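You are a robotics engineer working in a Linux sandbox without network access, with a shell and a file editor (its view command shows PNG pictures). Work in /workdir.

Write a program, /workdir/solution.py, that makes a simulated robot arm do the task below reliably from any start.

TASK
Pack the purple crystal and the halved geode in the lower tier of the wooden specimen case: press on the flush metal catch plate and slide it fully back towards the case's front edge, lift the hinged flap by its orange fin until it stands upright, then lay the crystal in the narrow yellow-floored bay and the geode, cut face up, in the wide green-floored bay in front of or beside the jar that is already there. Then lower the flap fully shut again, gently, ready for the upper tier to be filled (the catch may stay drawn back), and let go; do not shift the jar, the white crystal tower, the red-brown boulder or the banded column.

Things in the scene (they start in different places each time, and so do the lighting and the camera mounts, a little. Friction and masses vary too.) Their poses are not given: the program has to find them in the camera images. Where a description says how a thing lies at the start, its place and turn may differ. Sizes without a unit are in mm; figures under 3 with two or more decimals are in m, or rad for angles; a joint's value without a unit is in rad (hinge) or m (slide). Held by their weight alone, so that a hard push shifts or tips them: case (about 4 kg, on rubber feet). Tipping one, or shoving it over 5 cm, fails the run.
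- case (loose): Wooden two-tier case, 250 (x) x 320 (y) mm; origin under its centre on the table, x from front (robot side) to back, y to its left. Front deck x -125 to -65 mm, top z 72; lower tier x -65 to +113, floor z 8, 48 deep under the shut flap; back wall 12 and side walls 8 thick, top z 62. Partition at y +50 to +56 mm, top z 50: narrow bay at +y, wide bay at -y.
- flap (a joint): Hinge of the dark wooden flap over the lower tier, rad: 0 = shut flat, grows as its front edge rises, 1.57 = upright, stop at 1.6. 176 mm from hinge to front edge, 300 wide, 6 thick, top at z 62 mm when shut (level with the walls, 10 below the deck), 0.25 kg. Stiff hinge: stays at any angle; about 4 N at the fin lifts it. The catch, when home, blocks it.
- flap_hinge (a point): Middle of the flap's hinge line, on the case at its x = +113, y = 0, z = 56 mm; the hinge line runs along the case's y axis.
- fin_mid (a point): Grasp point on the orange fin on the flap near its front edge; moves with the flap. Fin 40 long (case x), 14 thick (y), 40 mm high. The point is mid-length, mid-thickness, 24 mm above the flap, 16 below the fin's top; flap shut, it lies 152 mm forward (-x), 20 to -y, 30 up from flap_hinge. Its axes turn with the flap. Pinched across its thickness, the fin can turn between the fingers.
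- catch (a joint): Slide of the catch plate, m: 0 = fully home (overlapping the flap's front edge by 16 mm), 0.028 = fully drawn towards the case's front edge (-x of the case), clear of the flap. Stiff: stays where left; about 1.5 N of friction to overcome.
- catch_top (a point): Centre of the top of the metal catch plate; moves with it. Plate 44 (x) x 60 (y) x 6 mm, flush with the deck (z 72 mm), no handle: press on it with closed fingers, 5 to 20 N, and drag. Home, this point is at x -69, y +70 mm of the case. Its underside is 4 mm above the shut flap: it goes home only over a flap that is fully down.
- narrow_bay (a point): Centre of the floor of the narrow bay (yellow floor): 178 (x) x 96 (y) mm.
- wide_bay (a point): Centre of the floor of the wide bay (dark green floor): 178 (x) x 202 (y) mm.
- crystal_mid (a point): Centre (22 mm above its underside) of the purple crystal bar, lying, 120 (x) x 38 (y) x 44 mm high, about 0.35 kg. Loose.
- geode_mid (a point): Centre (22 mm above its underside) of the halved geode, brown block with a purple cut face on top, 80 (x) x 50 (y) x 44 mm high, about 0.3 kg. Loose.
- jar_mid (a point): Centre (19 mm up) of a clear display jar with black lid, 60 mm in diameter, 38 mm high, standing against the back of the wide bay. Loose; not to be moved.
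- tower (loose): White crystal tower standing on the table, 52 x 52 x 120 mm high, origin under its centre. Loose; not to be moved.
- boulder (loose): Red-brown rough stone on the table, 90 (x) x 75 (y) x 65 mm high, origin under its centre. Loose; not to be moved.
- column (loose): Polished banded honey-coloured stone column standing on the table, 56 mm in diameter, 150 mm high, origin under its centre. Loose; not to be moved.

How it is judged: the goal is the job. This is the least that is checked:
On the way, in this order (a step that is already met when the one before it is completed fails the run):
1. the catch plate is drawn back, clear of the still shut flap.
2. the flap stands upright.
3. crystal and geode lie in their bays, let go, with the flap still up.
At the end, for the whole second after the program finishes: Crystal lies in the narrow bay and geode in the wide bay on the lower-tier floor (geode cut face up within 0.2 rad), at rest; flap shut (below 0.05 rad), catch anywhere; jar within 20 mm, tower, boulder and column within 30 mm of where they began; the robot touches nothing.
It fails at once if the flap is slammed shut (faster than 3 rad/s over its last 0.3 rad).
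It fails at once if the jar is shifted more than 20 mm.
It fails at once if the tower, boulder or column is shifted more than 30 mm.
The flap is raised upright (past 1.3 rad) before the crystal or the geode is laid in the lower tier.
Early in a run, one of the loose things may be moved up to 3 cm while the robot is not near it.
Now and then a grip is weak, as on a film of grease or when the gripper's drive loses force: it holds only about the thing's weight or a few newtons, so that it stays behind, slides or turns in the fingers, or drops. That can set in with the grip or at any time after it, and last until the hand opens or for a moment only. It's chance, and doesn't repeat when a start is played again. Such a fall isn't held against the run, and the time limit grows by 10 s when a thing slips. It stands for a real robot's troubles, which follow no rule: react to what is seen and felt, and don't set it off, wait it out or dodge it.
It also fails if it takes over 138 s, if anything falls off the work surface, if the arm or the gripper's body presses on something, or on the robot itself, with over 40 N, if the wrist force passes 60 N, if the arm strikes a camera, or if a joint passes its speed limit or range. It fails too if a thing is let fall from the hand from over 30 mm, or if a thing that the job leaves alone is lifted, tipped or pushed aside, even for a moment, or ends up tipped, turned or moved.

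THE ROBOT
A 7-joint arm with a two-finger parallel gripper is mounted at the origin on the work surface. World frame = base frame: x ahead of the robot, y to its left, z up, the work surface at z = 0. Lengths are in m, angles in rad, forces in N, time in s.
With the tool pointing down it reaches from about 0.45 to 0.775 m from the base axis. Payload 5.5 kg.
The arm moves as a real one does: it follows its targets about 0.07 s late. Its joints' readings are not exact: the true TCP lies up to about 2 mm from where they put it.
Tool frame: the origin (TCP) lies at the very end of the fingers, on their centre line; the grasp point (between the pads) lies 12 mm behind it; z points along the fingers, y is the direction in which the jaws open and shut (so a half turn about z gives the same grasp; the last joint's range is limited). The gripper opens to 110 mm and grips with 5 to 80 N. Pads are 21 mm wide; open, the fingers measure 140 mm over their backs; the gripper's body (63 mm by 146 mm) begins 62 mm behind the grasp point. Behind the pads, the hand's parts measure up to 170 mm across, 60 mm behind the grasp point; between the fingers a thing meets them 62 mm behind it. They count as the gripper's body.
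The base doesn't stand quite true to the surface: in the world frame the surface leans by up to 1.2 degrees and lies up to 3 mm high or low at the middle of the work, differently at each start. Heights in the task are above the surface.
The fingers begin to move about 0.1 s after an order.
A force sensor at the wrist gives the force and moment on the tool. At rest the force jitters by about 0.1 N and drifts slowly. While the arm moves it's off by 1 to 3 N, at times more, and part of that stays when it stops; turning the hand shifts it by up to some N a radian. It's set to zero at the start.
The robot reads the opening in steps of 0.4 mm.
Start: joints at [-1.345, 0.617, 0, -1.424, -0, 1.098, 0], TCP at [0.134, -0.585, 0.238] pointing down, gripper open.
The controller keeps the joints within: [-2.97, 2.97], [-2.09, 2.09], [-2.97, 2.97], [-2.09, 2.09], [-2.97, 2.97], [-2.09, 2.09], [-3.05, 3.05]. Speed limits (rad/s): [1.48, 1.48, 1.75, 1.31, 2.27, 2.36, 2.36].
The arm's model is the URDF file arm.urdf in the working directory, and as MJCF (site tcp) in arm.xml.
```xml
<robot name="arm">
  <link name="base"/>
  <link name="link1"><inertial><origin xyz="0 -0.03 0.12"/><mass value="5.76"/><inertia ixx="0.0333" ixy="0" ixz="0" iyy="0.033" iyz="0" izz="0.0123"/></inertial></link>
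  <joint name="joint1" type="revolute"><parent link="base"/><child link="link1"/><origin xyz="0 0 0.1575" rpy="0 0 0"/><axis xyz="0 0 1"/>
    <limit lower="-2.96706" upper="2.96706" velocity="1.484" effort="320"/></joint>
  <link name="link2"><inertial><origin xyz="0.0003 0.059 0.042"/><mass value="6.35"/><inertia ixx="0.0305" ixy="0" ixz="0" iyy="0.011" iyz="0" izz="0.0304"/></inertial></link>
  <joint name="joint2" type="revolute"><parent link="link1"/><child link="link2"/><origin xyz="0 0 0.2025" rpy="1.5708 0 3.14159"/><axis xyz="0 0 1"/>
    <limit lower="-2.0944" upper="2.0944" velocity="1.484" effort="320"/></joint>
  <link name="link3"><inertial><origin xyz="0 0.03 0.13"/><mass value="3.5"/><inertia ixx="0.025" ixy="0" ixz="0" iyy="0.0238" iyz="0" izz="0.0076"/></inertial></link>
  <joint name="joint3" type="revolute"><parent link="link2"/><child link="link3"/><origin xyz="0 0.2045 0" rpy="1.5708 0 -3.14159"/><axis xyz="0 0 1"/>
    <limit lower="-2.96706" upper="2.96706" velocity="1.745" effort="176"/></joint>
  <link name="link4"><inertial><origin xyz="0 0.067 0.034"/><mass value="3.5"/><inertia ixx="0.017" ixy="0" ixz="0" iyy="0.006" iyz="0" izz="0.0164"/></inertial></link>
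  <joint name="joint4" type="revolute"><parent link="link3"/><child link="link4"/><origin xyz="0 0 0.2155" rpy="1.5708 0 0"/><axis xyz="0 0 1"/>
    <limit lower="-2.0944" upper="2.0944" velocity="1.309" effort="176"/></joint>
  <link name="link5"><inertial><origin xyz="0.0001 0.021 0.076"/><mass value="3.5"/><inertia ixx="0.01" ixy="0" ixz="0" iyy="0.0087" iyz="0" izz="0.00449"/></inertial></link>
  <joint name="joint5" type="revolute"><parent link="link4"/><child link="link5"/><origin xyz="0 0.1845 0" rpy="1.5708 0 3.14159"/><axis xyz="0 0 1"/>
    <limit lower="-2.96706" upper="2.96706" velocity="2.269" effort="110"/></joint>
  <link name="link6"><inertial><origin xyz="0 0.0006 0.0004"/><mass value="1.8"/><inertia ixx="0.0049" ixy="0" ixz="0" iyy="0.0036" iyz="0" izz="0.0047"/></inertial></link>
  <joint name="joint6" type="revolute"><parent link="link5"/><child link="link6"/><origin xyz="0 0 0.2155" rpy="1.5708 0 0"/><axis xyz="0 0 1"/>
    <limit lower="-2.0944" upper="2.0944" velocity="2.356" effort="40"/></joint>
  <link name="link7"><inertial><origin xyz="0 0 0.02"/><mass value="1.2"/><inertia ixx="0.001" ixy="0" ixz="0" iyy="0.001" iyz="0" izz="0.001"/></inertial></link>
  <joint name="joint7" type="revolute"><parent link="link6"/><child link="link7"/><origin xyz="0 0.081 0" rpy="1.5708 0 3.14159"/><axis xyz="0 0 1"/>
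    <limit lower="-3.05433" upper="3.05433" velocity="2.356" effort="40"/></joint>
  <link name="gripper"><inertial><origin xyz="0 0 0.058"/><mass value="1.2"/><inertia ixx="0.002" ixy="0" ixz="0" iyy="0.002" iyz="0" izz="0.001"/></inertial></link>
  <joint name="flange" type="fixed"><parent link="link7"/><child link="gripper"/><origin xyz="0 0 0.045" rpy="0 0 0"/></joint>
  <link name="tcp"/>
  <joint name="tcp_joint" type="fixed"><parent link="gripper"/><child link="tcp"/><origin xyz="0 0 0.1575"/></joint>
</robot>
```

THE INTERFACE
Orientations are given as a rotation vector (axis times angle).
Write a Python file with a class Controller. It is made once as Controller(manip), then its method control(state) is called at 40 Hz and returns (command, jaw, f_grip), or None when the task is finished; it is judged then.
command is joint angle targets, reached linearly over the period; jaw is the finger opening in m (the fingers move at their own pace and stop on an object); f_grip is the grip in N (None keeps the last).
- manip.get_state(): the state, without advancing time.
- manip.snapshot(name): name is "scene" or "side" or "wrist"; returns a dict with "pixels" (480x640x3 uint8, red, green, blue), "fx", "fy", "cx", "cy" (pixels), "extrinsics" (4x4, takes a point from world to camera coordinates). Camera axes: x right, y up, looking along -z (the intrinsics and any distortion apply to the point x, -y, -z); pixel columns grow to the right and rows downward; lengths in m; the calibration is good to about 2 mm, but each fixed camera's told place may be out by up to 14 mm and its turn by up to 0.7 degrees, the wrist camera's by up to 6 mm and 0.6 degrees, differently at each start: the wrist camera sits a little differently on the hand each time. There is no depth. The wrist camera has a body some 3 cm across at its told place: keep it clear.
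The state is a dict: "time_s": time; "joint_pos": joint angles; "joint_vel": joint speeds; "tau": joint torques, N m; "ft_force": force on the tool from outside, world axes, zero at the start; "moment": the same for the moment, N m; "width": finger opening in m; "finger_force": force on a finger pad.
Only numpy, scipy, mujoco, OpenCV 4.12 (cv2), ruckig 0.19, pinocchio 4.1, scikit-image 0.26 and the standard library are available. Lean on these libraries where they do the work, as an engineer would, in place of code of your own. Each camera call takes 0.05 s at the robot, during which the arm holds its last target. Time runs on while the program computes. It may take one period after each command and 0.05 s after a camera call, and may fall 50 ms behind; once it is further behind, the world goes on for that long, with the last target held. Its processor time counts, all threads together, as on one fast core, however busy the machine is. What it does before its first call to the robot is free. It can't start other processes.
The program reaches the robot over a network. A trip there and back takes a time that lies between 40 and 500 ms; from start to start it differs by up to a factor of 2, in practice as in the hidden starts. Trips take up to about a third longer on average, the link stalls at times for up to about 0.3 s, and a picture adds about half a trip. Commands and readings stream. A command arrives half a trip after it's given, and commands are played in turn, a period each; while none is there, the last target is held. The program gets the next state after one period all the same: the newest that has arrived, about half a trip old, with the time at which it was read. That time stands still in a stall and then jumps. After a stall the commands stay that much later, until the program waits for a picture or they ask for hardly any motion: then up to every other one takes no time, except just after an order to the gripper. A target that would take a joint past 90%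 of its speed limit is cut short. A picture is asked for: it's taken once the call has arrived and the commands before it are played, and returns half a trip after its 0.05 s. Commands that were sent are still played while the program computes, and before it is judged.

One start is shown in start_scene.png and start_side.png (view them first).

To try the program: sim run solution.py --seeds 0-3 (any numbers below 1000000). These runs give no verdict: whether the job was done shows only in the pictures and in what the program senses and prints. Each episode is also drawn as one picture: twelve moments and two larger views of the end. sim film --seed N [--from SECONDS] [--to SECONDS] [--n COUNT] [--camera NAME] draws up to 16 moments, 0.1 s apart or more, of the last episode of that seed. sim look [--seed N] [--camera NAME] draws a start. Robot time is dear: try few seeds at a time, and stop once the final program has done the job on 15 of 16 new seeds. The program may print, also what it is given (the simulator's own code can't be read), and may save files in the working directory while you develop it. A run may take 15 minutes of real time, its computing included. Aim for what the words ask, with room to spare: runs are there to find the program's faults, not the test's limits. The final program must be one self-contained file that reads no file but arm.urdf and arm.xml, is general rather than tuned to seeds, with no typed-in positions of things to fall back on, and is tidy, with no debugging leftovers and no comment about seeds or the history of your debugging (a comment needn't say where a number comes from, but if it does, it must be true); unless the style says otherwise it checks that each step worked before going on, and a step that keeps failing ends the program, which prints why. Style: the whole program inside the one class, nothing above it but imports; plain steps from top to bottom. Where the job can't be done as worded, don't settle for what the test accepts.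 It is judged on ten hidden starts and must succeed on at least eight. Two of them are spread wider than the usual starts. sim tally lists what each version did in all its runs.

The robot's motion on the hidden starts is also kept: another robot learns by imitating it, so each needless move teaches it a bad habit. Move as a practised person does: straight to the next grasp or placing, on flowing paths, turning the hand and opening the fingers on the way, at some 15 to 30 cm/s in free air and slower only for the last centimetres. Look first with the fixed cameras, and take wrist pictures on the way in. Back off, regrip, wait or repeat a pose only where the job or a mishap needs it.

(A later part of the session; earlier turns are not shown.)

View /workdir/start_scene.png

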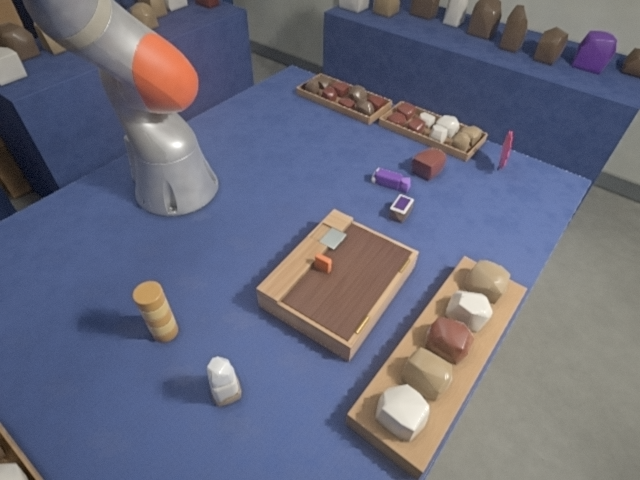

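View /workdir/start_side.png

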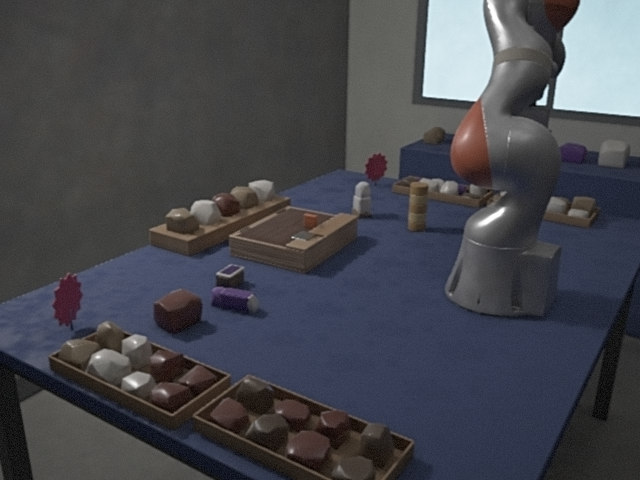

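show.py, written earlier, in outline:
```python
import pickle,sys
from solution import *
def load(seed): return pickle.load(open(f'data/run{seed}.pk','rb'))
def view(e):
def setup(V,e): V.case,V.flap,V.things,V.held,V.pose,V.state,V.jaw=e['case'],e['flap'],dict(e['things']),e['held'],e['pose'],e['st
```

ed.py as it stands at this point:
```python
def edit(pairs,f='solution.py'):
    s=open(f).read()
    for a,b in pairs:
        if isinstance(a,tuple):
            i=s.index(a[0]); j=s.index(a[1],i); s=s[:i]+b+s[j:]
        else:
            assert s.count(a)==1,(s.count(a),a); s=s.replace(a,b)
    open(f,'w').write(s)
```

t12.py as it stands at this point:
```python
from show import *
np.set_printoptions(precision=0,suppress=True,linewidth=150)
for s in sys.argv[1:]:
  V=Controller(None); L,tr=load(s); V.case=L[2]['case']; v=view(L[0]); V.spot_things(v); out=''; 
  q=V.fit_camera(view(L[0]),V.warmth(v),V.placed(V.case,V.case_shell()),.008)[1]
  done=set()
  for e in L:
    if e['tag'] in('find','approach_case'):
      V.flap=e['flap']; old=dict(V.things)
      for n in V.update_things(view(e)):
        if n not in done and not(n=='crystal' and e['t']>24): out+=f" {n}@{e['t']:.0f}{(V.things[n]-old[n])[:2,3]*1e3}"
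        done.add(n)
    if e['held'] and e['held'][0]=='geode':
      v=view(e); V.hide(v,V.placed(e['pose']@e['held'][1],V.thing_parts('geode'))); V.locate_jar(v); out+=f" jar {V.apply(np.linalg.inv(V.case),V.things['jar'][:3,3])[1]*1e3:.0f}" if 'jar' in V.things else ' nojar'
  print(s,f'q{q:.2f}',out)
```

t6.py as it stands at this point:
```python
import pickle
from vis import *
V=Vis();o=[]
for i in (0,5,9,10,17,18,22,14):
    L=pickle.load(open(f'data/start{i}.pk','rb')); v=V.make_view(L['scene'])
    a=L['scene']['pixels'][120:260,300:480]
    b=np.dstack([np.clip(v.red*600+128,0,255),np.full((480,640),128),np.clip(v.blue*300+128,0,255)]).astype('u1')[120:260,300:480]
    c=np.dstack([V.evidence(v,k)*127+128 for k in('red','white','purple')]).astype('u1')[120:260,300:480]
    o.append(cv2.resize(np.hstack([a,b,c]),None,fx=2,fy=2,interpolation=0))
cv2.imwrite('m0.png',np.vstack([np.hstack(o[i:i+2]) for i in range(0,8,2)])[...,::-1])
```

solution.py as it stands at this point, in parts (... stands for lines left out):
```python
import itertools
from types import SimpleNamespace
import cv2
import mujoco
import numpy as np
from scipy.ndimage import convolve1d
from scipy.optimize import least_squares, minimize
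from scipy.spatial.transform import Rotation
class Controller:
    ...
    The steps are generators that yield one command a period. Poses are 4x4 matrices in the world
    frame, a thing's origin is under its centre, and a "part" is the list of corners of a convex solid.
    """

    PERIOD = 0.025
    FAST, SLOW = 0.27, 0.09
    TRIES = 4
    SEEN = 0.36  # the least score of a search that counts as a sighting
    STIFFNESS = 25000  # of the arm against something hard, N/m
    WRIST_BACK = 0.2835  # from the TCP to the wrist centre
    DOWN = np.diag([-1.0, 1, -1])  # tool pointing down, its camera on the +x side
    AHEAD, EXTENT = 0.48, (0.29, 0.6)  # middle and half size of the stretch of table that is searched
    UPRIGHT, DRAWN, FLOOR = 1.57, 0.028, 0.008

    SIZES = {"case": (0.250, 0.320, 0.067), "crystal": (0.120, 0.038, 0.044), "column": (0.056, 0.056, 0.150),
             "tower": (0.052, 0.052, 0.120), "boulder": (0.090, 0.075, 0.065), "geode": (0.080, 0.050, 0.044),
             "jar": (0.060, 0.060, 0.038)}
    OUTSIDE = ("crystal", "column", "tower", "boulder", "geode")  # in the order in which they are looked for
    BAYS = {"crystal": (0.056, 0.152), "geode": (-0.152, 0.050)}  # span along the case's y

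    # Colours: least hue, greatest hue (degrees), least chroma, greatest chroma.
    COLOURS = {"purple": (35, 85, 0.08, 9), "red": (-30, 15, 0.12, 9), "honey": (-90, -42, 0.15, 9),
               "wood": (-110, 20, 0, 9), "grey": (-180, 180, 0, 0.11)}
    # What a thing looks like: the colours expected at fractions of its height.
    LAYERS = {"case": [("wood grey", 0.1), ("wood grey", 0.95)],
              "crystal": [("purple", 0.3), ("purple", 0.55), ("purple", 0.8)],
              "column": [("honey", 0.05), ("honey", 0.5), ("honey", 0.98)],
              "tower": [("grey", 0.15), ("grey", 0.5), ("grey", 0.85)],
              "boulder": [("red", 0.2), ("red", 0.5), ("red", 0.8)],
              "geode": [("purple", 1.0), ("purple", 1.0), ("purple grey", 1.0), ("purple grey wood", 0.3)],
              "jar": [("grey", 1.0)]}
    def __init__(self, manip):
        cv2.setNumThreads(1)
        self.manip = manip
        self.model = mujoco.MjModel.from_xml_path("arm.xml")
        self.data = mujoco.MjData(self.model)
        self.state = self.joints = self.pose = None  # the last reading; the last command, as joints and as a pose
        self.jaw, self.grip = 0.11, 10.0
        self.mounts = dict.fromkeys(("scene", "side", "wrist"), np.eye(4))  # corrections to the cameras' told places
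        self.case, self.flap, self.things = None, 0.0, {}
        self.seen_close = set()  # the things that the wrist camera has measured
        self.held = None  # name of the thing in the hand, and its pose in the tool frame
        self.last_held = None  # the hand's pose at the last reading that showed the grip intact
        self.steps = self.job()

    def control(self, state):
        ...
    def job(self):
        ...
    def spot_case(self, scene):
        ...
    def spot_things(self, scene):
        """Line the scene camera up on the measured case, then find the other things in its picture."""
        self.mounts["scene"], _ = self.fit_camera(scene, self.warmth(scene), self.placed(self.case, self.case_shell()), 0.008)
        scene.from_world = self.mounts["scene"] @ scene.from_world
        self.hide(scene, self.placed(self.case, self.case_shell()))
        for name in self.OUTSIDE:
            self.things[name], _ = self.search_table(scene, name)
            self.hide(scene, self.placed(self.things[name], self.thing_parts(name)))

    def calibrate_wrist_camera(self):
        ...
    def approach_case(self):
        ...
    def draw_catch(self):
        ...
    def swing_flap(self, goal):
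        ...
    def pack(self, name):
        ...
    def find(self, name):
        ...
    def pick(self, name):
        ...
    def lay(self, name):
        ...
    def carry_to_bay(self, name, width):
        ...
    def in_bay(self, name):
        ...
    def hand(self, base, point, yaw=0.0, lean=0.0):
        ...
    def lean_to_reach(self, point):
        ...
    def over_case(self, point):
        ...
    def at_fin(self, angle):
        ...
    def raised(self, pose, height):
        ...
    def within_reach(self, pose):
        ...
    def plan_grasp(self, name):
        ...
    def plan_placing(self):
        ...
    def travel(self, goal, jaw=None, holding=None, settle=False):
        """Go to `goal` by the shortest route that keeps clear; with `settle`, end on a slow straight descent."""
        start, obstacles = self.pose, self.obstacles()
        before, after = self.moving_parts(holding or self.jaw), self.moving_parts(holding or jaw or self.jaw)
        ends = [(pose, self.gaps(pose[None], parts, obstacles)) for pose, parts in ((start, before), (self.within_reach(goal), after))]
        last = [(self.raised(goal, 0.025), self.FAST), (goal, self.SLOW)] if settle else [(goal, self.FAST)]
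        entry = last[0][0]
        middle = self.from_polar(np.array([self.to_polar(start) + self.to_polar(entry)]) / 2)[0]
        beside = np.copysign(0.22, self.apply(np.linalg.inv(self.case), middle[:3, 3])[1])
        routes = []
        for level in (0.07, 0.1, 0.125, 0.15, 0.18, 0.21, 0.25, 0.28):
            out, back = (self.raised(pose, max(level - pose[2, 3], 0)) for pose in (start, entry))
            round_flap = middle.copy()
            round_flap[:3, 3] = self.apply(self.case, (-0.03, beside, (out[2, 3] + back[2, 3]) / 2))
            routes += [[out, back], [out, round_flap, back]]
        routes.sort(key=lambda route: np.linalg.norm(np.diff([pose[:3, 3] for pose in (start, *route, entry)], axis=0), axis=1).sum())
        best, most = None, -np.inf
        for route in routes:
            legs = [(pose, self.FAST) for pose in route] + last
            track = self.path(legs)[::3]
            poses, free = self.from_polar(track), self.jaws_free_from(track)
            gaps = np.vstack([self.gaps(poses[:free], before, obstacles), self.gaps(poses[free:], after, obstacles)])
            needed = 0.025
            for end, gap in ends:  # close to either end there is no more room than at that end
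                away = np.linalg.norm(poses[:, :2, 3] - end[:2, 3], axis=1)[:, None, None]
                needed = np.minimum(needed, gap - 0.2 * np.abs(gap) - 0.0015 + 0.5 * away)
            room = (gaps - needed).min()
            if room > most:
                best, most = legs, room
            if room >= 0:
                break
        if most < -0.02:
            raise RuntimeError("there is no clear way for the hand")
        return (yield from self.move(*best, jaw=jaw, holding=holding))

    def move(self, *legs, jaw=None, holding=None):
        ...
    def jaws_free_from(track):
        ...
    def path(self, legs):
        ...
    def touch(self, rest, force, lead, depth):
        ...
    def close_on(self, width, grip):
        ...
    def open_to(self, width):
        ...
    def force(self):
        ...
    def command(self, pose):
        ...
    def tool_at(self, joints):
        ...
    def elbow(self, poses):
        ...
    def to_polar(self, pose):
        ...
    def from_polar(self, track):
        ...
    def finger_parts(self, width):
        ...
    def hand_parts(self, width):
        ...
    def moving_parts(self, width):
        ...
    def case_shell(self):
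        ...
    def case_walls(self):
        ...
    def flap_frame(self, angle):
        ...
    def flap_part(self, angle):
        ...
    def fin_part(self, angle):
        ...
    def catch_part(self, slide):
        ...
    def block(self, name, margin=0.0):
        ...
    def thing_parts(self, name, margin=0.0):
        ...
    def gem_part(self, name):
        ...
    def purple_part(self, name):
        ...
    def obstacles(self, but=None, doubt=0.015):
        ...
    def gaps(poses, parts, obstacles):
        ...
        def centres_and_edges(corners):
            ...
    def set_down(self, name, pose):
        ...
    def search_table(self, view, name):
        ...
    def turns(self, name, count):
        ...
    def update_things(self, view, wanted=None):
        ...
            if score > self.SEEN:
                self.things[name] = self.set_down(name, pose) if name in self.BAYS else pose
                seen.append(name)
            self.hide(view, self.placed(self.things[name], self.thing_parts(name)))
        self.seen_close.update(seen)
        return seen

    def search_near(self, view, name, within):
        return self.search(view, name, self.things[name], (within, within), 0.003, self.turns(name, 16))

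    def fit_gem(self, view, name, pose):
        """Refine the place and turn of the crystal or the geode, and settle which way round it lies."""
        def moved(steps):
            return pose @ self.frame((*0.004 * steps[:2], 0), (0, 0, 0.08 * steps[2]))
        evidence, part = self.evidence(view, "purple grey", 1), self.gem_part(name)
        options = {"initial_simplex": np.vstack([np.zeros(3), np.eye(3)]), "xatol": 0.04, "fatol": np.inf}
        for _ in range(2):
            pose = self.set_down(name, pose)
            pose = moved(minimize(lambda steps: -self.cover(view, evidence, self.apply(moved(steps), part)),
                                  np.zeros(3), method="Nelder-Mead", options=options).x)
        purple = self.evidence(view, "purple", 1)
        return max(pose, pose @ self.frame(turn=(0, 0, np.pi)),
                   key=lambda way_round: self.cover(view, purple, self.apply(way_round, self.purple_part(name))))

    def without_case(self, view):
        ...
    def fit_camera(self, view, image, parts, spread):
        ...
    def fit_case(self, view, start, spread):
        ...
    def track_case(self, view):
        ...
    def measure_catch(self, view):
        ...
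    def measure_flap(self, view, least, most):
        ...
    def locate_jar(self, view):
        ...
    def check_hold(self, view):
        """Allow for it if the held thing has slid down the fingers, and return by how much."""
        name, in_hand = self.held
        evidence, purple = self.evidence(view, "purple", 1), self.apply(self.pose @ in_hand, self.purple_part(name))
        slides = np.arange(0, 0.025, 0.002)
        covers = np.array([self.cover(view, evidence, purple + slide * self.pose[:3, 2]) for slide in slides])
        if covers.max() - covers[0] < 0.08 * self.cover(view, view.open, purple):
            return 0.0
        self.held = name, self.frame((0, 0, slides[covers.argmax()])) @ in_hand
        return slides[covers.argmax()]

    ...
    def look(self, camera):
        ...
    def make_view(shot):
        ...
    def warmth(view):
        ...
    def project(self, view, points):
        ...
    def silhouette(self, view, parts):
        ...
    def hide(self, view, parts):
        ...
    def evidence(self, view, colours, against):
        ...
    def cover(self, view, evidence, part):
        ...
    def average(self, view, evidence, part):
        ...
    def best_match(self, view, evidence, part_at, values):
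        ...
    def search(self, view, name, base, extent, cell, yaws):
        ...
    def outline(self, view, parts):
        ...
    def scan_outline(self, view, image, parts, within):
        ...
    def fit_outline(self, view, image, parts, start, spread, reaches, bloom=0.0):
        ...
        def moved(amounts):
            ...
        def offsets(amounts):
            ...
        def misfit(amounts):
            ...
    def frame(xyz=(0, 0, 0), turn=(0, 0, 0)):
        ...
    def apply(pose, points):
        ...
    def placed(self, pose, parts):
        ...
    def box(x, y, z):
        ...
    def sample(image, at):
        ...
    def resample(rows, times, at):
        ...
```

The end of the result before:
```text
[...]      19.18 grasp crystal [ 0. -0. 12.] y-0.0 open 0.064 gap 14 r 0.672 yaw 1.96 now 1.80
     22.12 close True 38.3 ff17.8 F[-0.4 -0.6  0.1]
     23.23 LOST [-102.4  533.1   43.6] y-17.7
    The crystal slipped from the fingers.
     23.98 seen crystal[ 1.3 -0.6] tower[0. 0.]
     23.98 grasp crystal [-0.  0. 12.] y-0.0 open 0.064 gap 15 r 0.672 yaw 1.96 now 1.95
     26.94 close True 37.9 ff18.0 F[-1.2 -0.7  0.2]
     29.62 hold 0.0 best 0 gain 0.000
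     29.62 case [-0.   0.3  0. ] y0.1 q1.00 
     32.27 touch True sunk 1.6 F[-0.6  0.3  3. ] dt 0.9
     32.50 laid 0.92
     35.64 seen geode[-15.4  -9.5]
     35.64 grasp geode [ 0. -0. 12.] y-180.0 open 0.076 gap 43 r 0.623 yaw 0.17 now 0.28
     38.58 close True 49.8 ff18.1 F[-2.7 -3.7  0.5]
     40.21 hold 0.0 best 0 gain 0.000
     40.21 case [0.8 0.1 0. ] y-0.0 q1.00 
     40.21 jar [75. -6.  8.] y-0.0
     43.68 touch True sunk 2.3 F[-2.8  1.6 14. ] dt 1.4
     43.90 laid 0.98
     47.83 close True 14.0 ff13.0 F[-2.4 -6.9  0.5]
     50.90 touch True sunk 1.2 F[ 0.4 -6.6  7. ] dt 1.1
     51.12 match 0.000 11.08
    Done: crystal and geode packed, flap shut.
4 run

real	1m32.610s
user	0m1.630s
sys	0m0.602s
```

```bash
cd /workdir; cat > t13.py <<'E'
from show import *
S=[pickle.load(open(f'data/start{i}.pk','rb'))['scene'] for i in range(24)]
Ts=np.array([np.linalg.inv(s['extrinsics']) for s in S]); T=np.eye(4); T[:3,3]=Ts[:,:3,3].mean(0); T[:3,:3]=Rotation.from_matrix(Ts[:,:3,:3]).mean().as_matrix()
out=[]
for i in range(100,148):
    px=cv2.imread(f'pics/look_{i}.png')[...,::-1].copy(); V=Controller(None); v=V.make_view({**S[0],'pixels':px,'extrinsics':np.linalg.inv(T)})
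    V.spot_case(v); V.hide(v,V.placed(V.case,V.case_shell())); s=''
    for n in V.OUTSIDE:
        P,q=V.search_table(v,n); ps=V.placed(P,V.thing_parts(n)); V.hide(v,ps); q2=V.search_table(v,n)[1]
        if q<.5 or q-q2<.2: s+=f' {n} {q:.2f}/{q2:.2f}'
        cv2.polylines(px,[cv2.convexHull(V.project(v,np.vstack(ps)).astype('i4'))],True,(255,255,0) if n=='geode' else (0,255,0))
    if s: print(i,s)
    cv2.putText(px,str(i),(135,440),0,.7,(255,255,255),2); out.append(cv2.resize(px[110:450,130:500],None,fx=.72,fy=.72,interpolation=cv2.INTER_AREA))
cv2.imwrite('m0.png',np.vstack([np.hstack(out[i:i+8]) for i in range(0,48,8)])[...,::-1])
E
python3 t13.py; cat > plot.py <<'E'
from show import *
o=[]
for s in sys.argv[1:]:
  L,tr=load(s); _,u=np.unique(tr[:,0],return_index=True); tr=tr[u]; t=np.arange(0,tr[-1,0],.05); p=np.column_stack([np.interp(t,tr[:,0],tr[:,k]) for k in(6,7,8,4,15)])
  v=np.linalg.norm(np.gradient(p[:,:3],.05,axis=0),axis=1); im=np.full((400,1900,3),255,'u1')
  for y in(.1,.2,.3): cv2.line(im,(0,int(390-y*1000)),(1450,int(390-y*1000)),(220,220,220))
  for y,c in((v,(0,0,200)),(p[:,2],(200,0,0)),(p[:,3],(0,150,0)),(p[:,4]/20+.2,(150,150,150))): cv2.polylines(im,[np.c_[t*26,390-y*1000].astype('i4')],False,c)
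  cv2.polylines(im,[np.c_[1680-p[:,1]*350,390-p[:,0]*350].astype('i4')],False,(0,0,0)); o.append(im)
cv2.imwrite('m1.png',np.vstack(o))
E
python3 plot.py 18 19 23
```

View /workdir/m0.png

View /workdir/m1.png

```text
[ WARN:0@0.416] global loadsave.cpp:275 findDecoder imread_('pics/look_100.png'): can't open/read file: check file path/integrity
Traceback (most recent call last):
  File "/workdir/t13.py", line 6, in <module>
    px=cv2.imread(f'pics/look_{i}.png')[...,::-1].copy(); V=Controller(None); v=V.make_view({**S[0],'pixels':px,'extrinsics':np.linalg.inv(T)})
       ~~~~~~~~~~~~~~~~~~~~~~~~~~~~~~~~^^^^^^^^^^
TypeError: 'NoneType' object is not subscriptable
```

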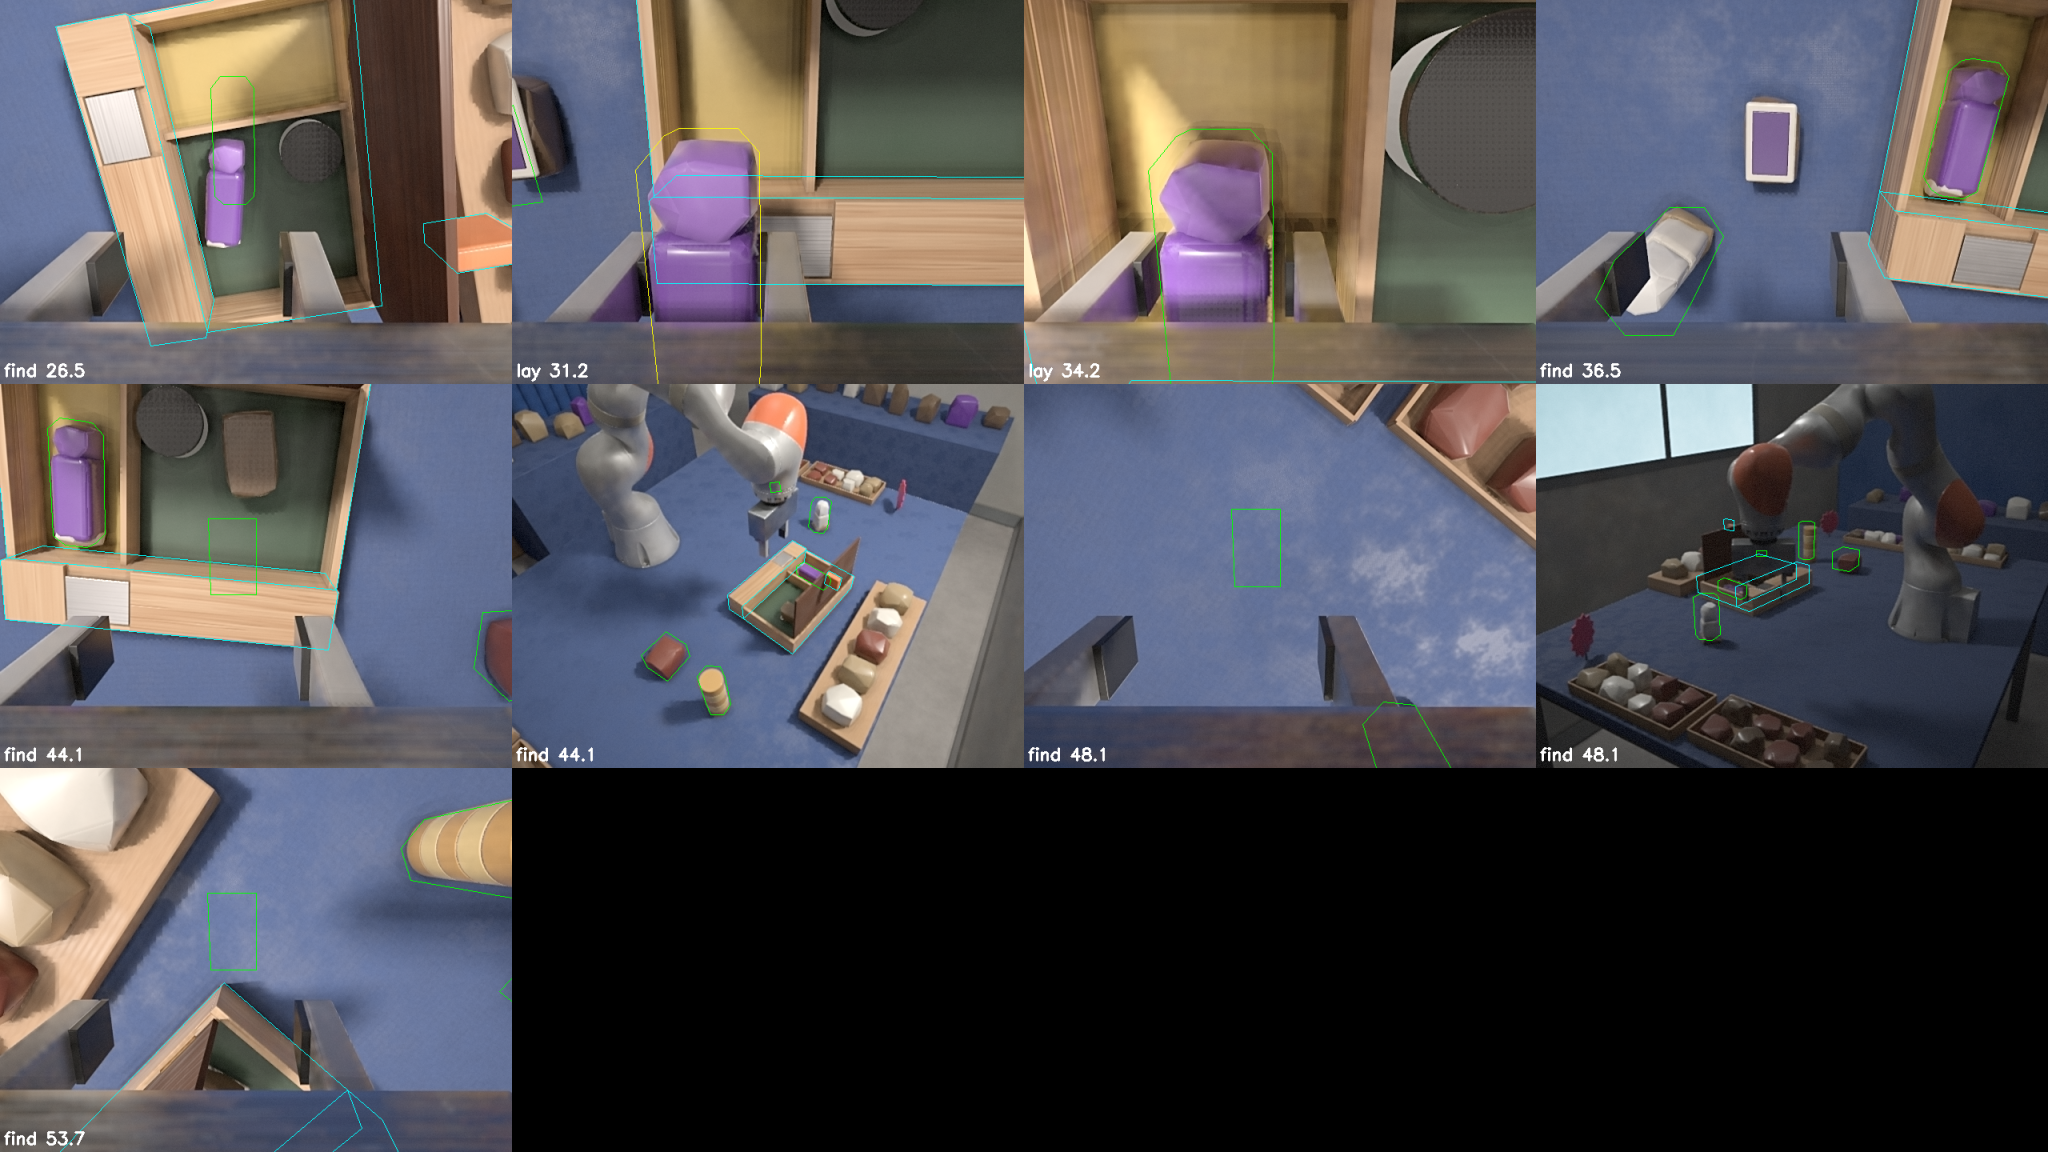

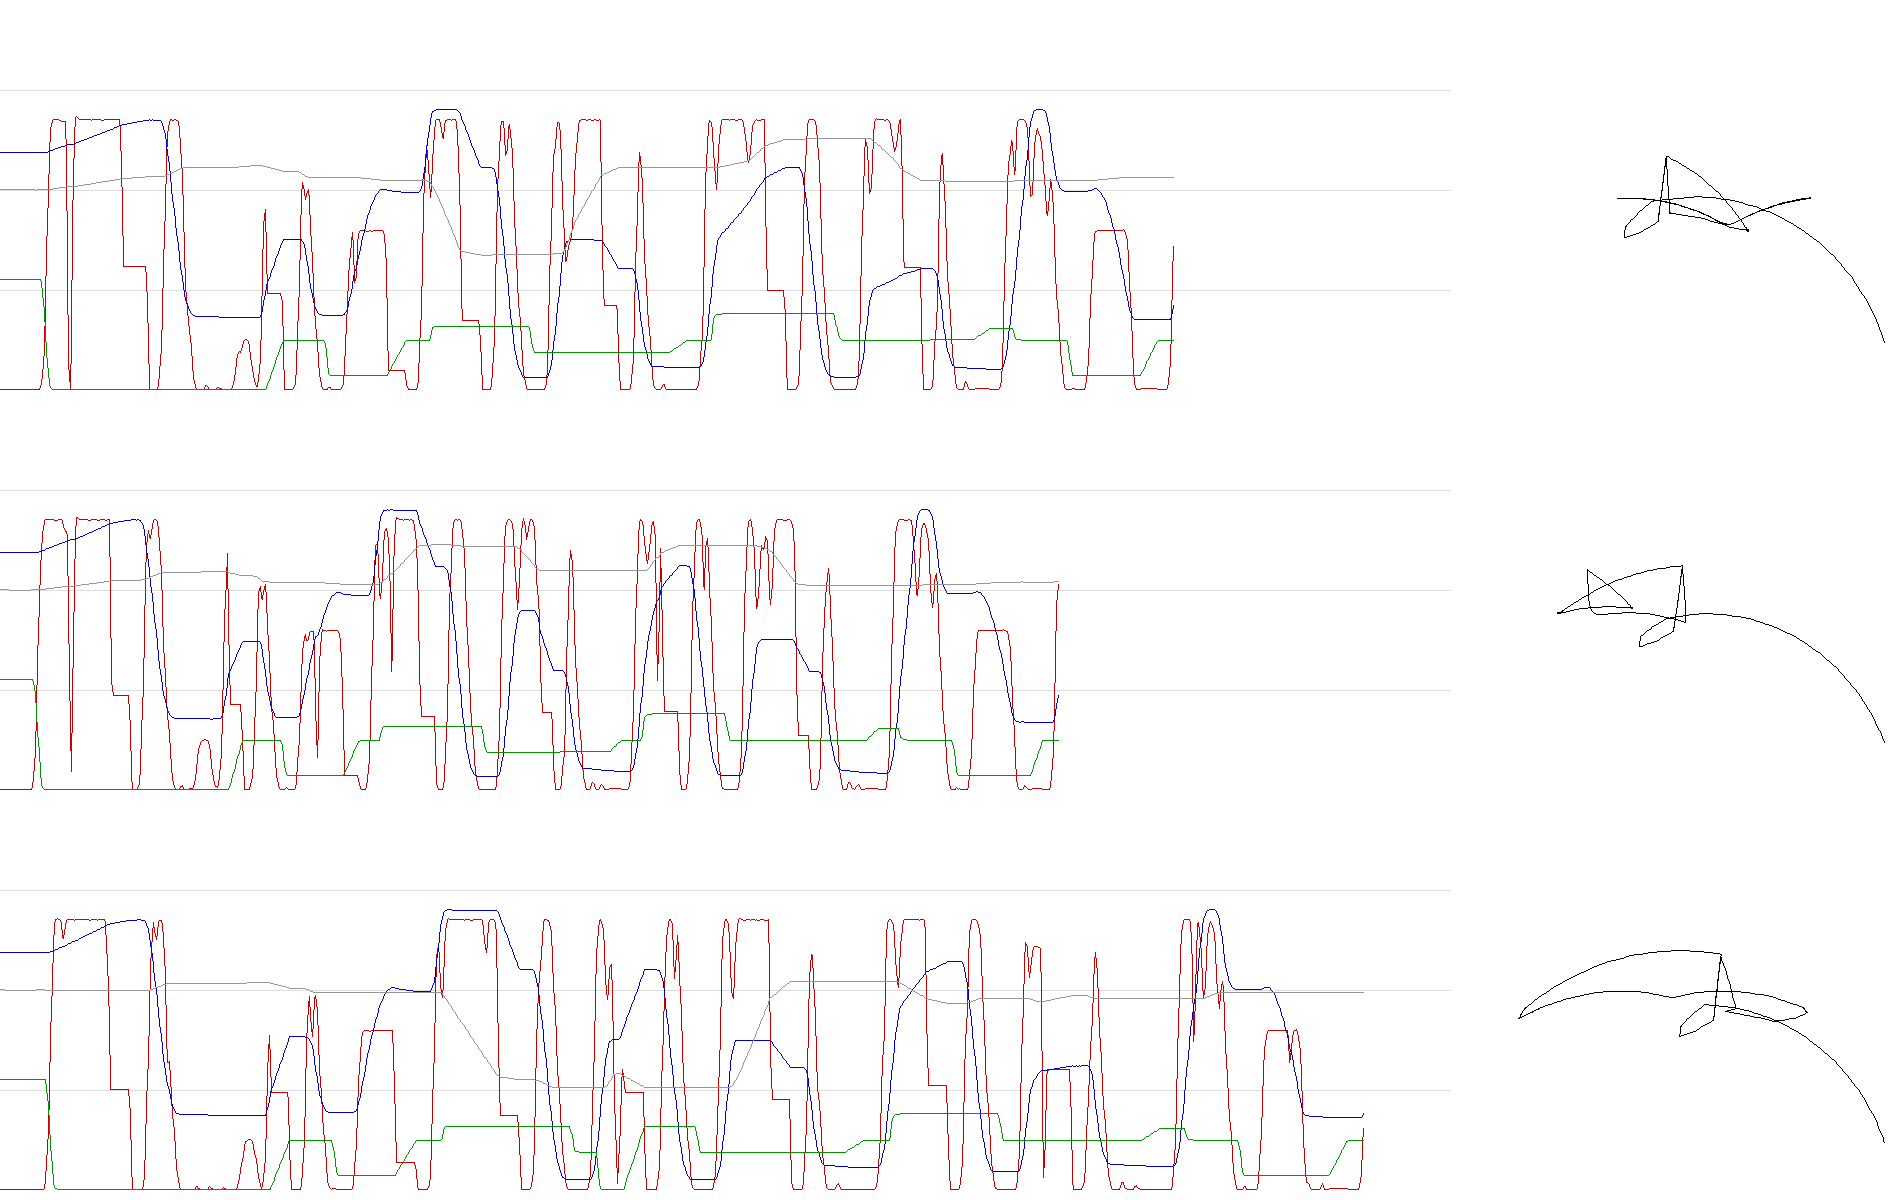

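```bash
cd /workdir; ls -tr pics | grep look | tr '\n' ' '; sed -i "s/for i in range(100,148):/import glob,os\nFS=sorted(glob.glob('pics\/look_*'),key=os.path.getmtime)[-48:]\nfor i,f in enumerate(FS,100):/; s/f'pics\/look_{i}.png'/f/" t13.py; python3 t13.py
```

View /workdir/m0.png

```text
look_1.png look_2.png look_3.png look_4.png look_5.png look_6.png look_7.png look_8.png look_9.png look_10.png look_11.png look_12.png look_13.png look_14.png look_15.png look_16.png look_17.png look_18.png look_19.png look_20.png look_21.png look_22.png look_23.png look_24.png look_25.png look_26.png look_27.png look_28.png look_29.png look_30.png look_31.png look_32.png look_33.png look_34.png look_35.png look_36.png look_37.png look_38.png look_39.png look_40.png look_41.png look_42.png look_43.png look_44.png look_45.png look_46.png look_47.png look_48.png look_49.png look_50.png look_51.png look_52.png look_53.png look_54.png 105  column 0.50/0.20
107  geode 0.44/0.02
120  boulder 0.25/0.00
128  column 0.39/0.07
129  tower 0.32/0.22
130  column 0.40/0.32
135  column 0.35/0.04 boulder 0.21/0.11
138  crystal 0.39/0.26
142  geode 0.49/0.02
```

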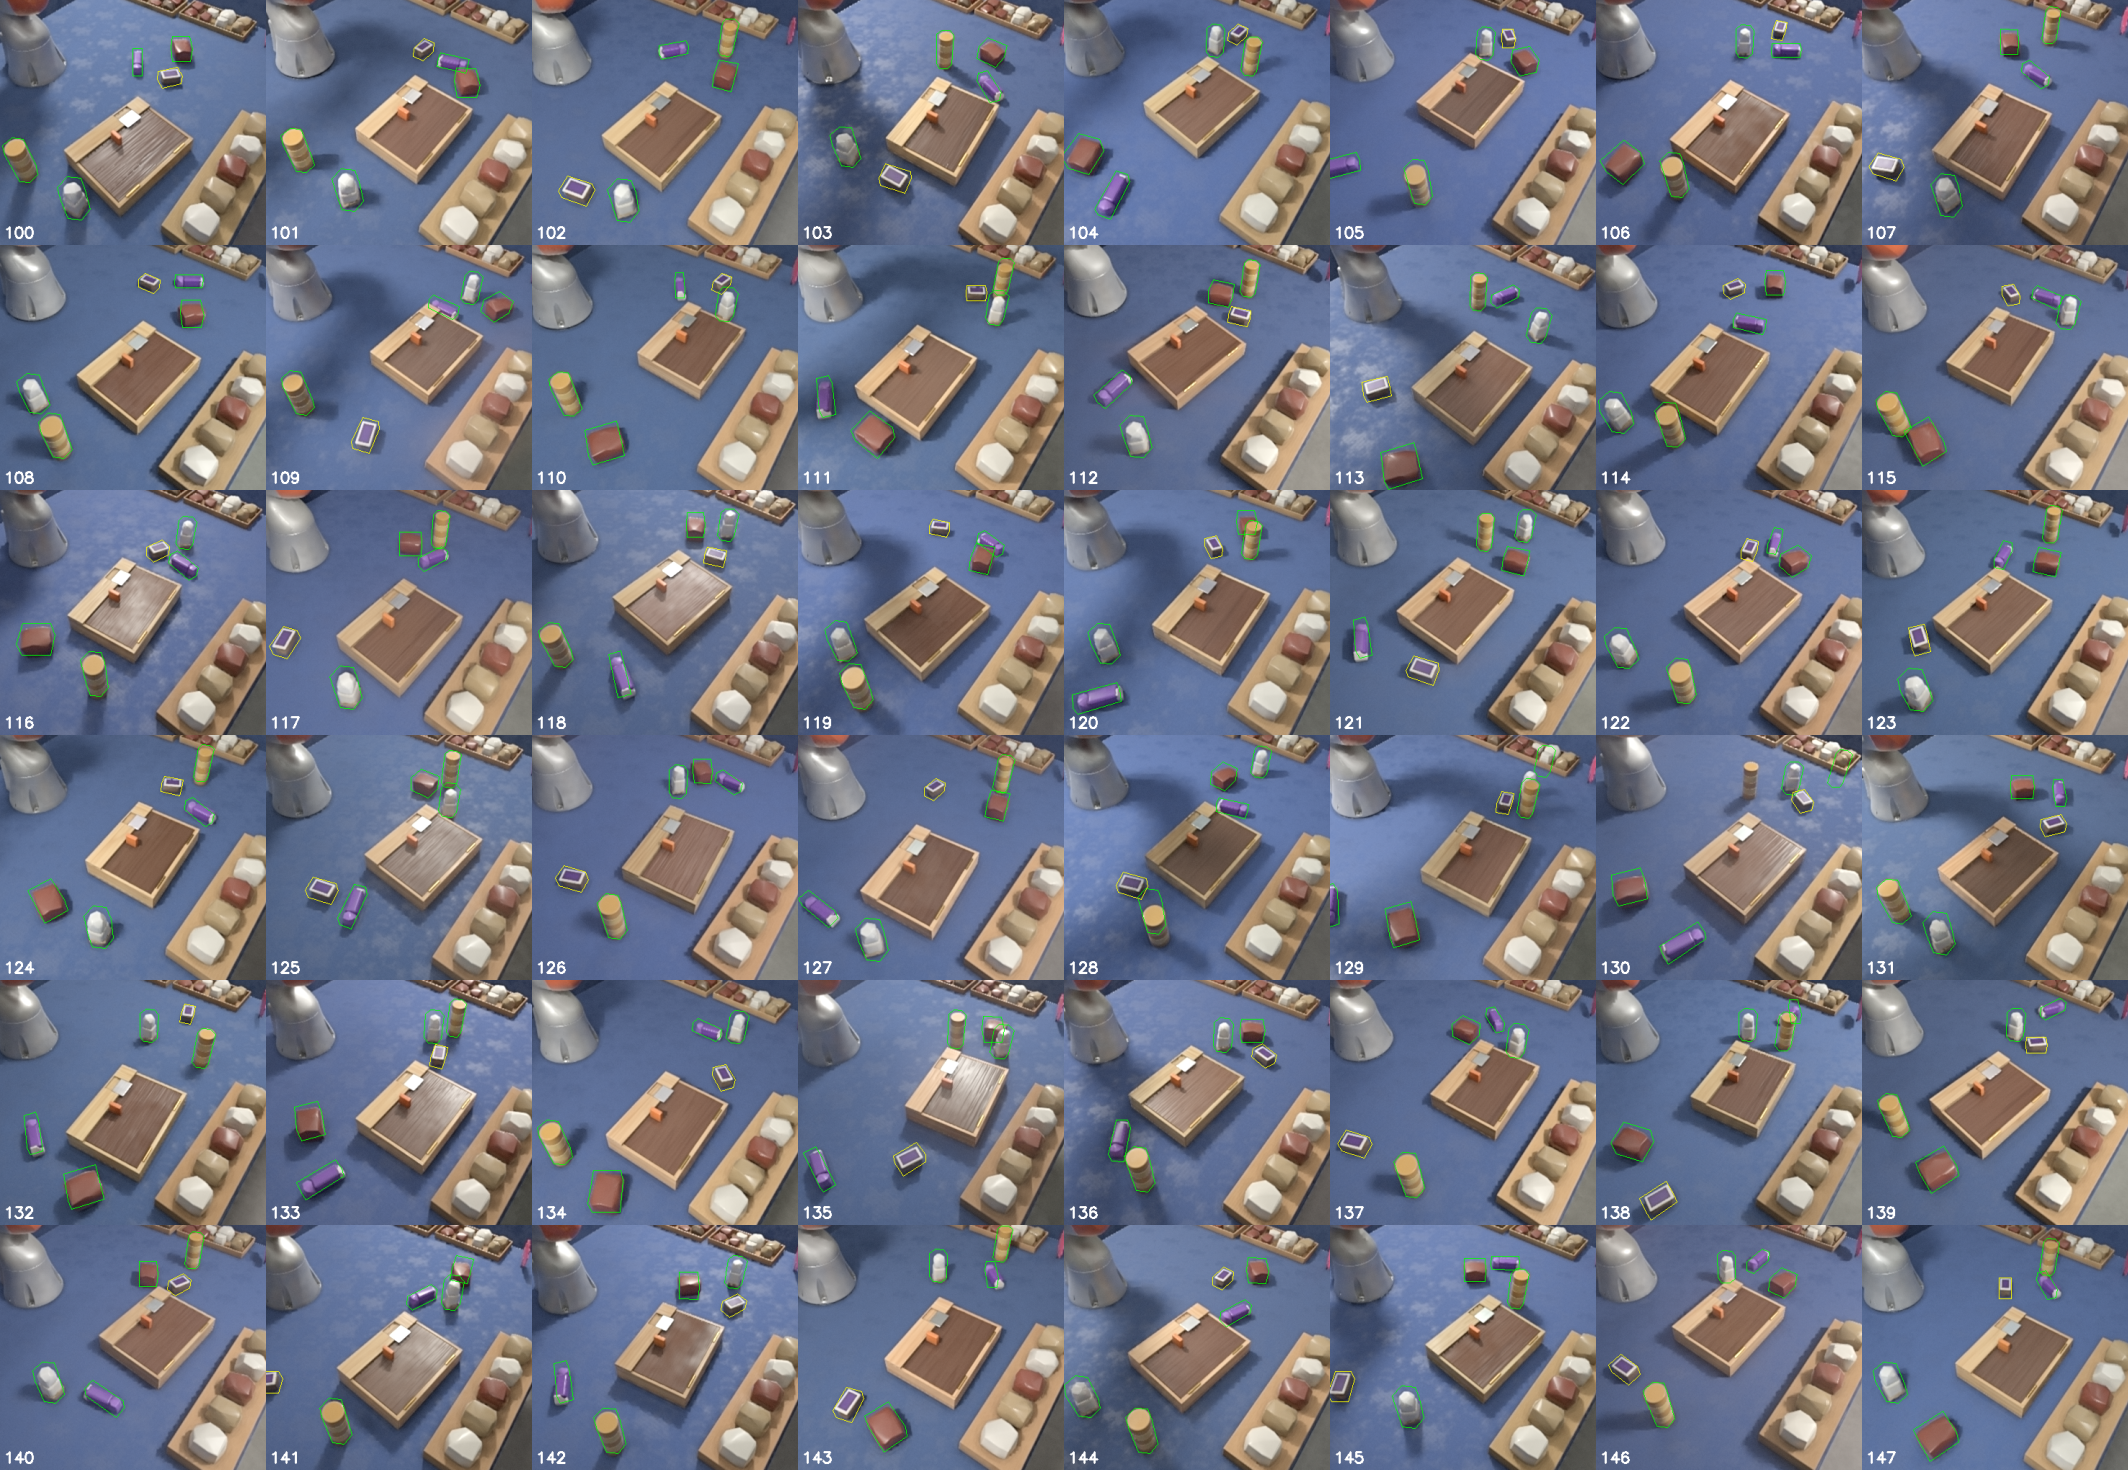

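```bash
cd /workdir; cat > e9.py <<'E'
from ed import edit
edit([
('"red": (-30, 15, 0.12, 9), "honey": (-90, -42, 0.15, 9)','"red": (-30, 15, 0.12, 9), "honey": (-110, -32, 0.11, 9)'),
("    SEEN = 0.36  # the least score of a search that counts as a sighting\n","    SEEN, SURE = 0.36, 0.55  # scores of a search: enough where the thing was expected, and enough anywhere\n"),
("        self.held = None  # name","        self.unsure = set()  # the stones that no picture has yet shown plainly\n        self.held = None  # name"),
('''            self.things[name], _ = self.search_table(scene, name)
''','''            self.things[name], score = self.search_table(scene, name)
            if score < self.SURE and name not in self.BAYS:
                self.unsure.add(name)
'''),
(('''        seen = []
''','''    def search_near'''),'''        seen = set()
        for name in self.OUTSIDE:
            pose = self.locate_gem(view, name, wanted) if name in self.BAYS else self.locate_stone(view, name)
            if pose is not None:
                self.things[name] = pose
                seen.add(name)
            self.hide(view, self.placed(self.things[name], self.thing_parts(name)))
        self.seen_close |= seen
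        self.unsure -= seen
        return seen

    def locate_stone(self, view, name):
        view = self.without_case(view)
        guess, score = self.search_table(view, name) if name in self.unsure else (None, 0)
        pose, score = self.search_near(view, name, guess if score > self.SURE else self.things[name], 0.07)
        return pose if score > self.SEEN else None

'''),
(('''    def search_near''','''        evidence, part = self.evidence(view, "purple grey", 1)'''),'''    def search_near(self, view, name, pose, within):
        return self.search(view, name, pose, (within, within), 0.003, self.turns(name, 16))

    def locate_gem(self, view, name, wanted):
        """Place and turn of the crystal or the geode, fitted to its silhouette, and the right way round."""
        def moved(steps):
            return pose @ self.frame((*0.004 * steps[:2], 0), (0, 0, 0.08 * steps[2]))
        if name != wanted and self.in_bay(name):
            return None
        pose, score = self.search_near(view, name, self.things[name], 0.09)
        if score < self.SEEN:
            return None
'''),
('''        purple = self.evidence(view, "purple", 1)
        return max(pose,''','''        purple, pose = self.evidence(view, "purple", 1), self.set_down(name, pose)
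        return max(pose,'''),
("        for level in (0.07, 0.1, 0.125, 0.15, 0.18, 0.21, 0.25, 0.28):\n","""        blind = self.unsure and np.linalg.norm(goal[:2, 3] - start[:2, 3]) > 0.12
        for level in (0.195, 0.23, 0.265, 0.29) if blind else (0.07, 0.1, 0.125, 0.15, 0.17, 0.195, 0.23, 0.265, 0.29):
"""),
])
E
python3 e9.py; python3 t13.py; python3 t12.py 0 2 3 5 9 10 12 13 16 19 22 23 2>&1 | cut -c1-200
```

```text
107  geode 0.44/0.04
120  boulder 0.25/0.00
128  column 0.50/0.07
129  tower 0.32/0.22
130  column 0.65/0.46
135  boulder 0.21/0.11
138  crystal 0.39/0.26
142  geode 0.49/0.02
0 q0.99  geode@5[2. 1.] crystal@18[20. 15.] column@18[-0. -3.] boulder@27[-16.   1.] tower@27[ -0. -15.] jar -0
2 q1.00  boulder@4[ 1. -8.] column@4[3. 3.] crystal@17[ 3. -4.] geode@17[10. 28.] tower@29[-0. -6.] jar -18
3 q1.00  geode@4[-4.  1.] tower@4[0. 0.] crystal@18[-13. -15.] boulder@18[11. -5.] jar -57
5 q0.94  boulder@5[  6. -36.] crystal@19[ 15. -18.] geode@31[0. 9.] column@31[ 24. -48.] jar -66
9 q0.94  boulder@5[  6. -24.] crystal@19[-10.  17.] tower@19[-18.   6.] geode@30[-5. -1.] column@30[  6. -24.] jar -3
10 q0.99  crystal@18[-9. -8.] boulder@18[ 19. -48.] column@18[  9. -18.] geode@30[-11.   5.] tower@30[ 3. -6.] jar -99
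12 q1.00  crystal@17[35.  2.] boulder@27[-2. -2.] geode@27[-4.  5.] nojar
13 q1.00  crystal@4[-1.  3.] column@16[ 6. -3.] boulder@26[13. 13.] geode@26[ 13. -17.] tower@26[-6.  3.] jar 6
16 q1.00  geode@4[ 1. -1.] crystal@18[ 5. 33.] tower@18[6. 3.] jar -111
19 q1.00  tower@4[-3.  3.] crystal@16[-5.  8.] geode@16[-30.   7.] jar -24
22 q0.80  crystal@4[-4. -7.] column@4[ 6. -0.] boulder@26[  5. -14.] geode@26[ 0. -0.] tower@26[-15.  12.] jar 12
23 q1.00  column@4[-3. -6.] crystal@19[-8.  4.] tower@19[-6.  9.] geode@36[-16. -10.] jar -6
```

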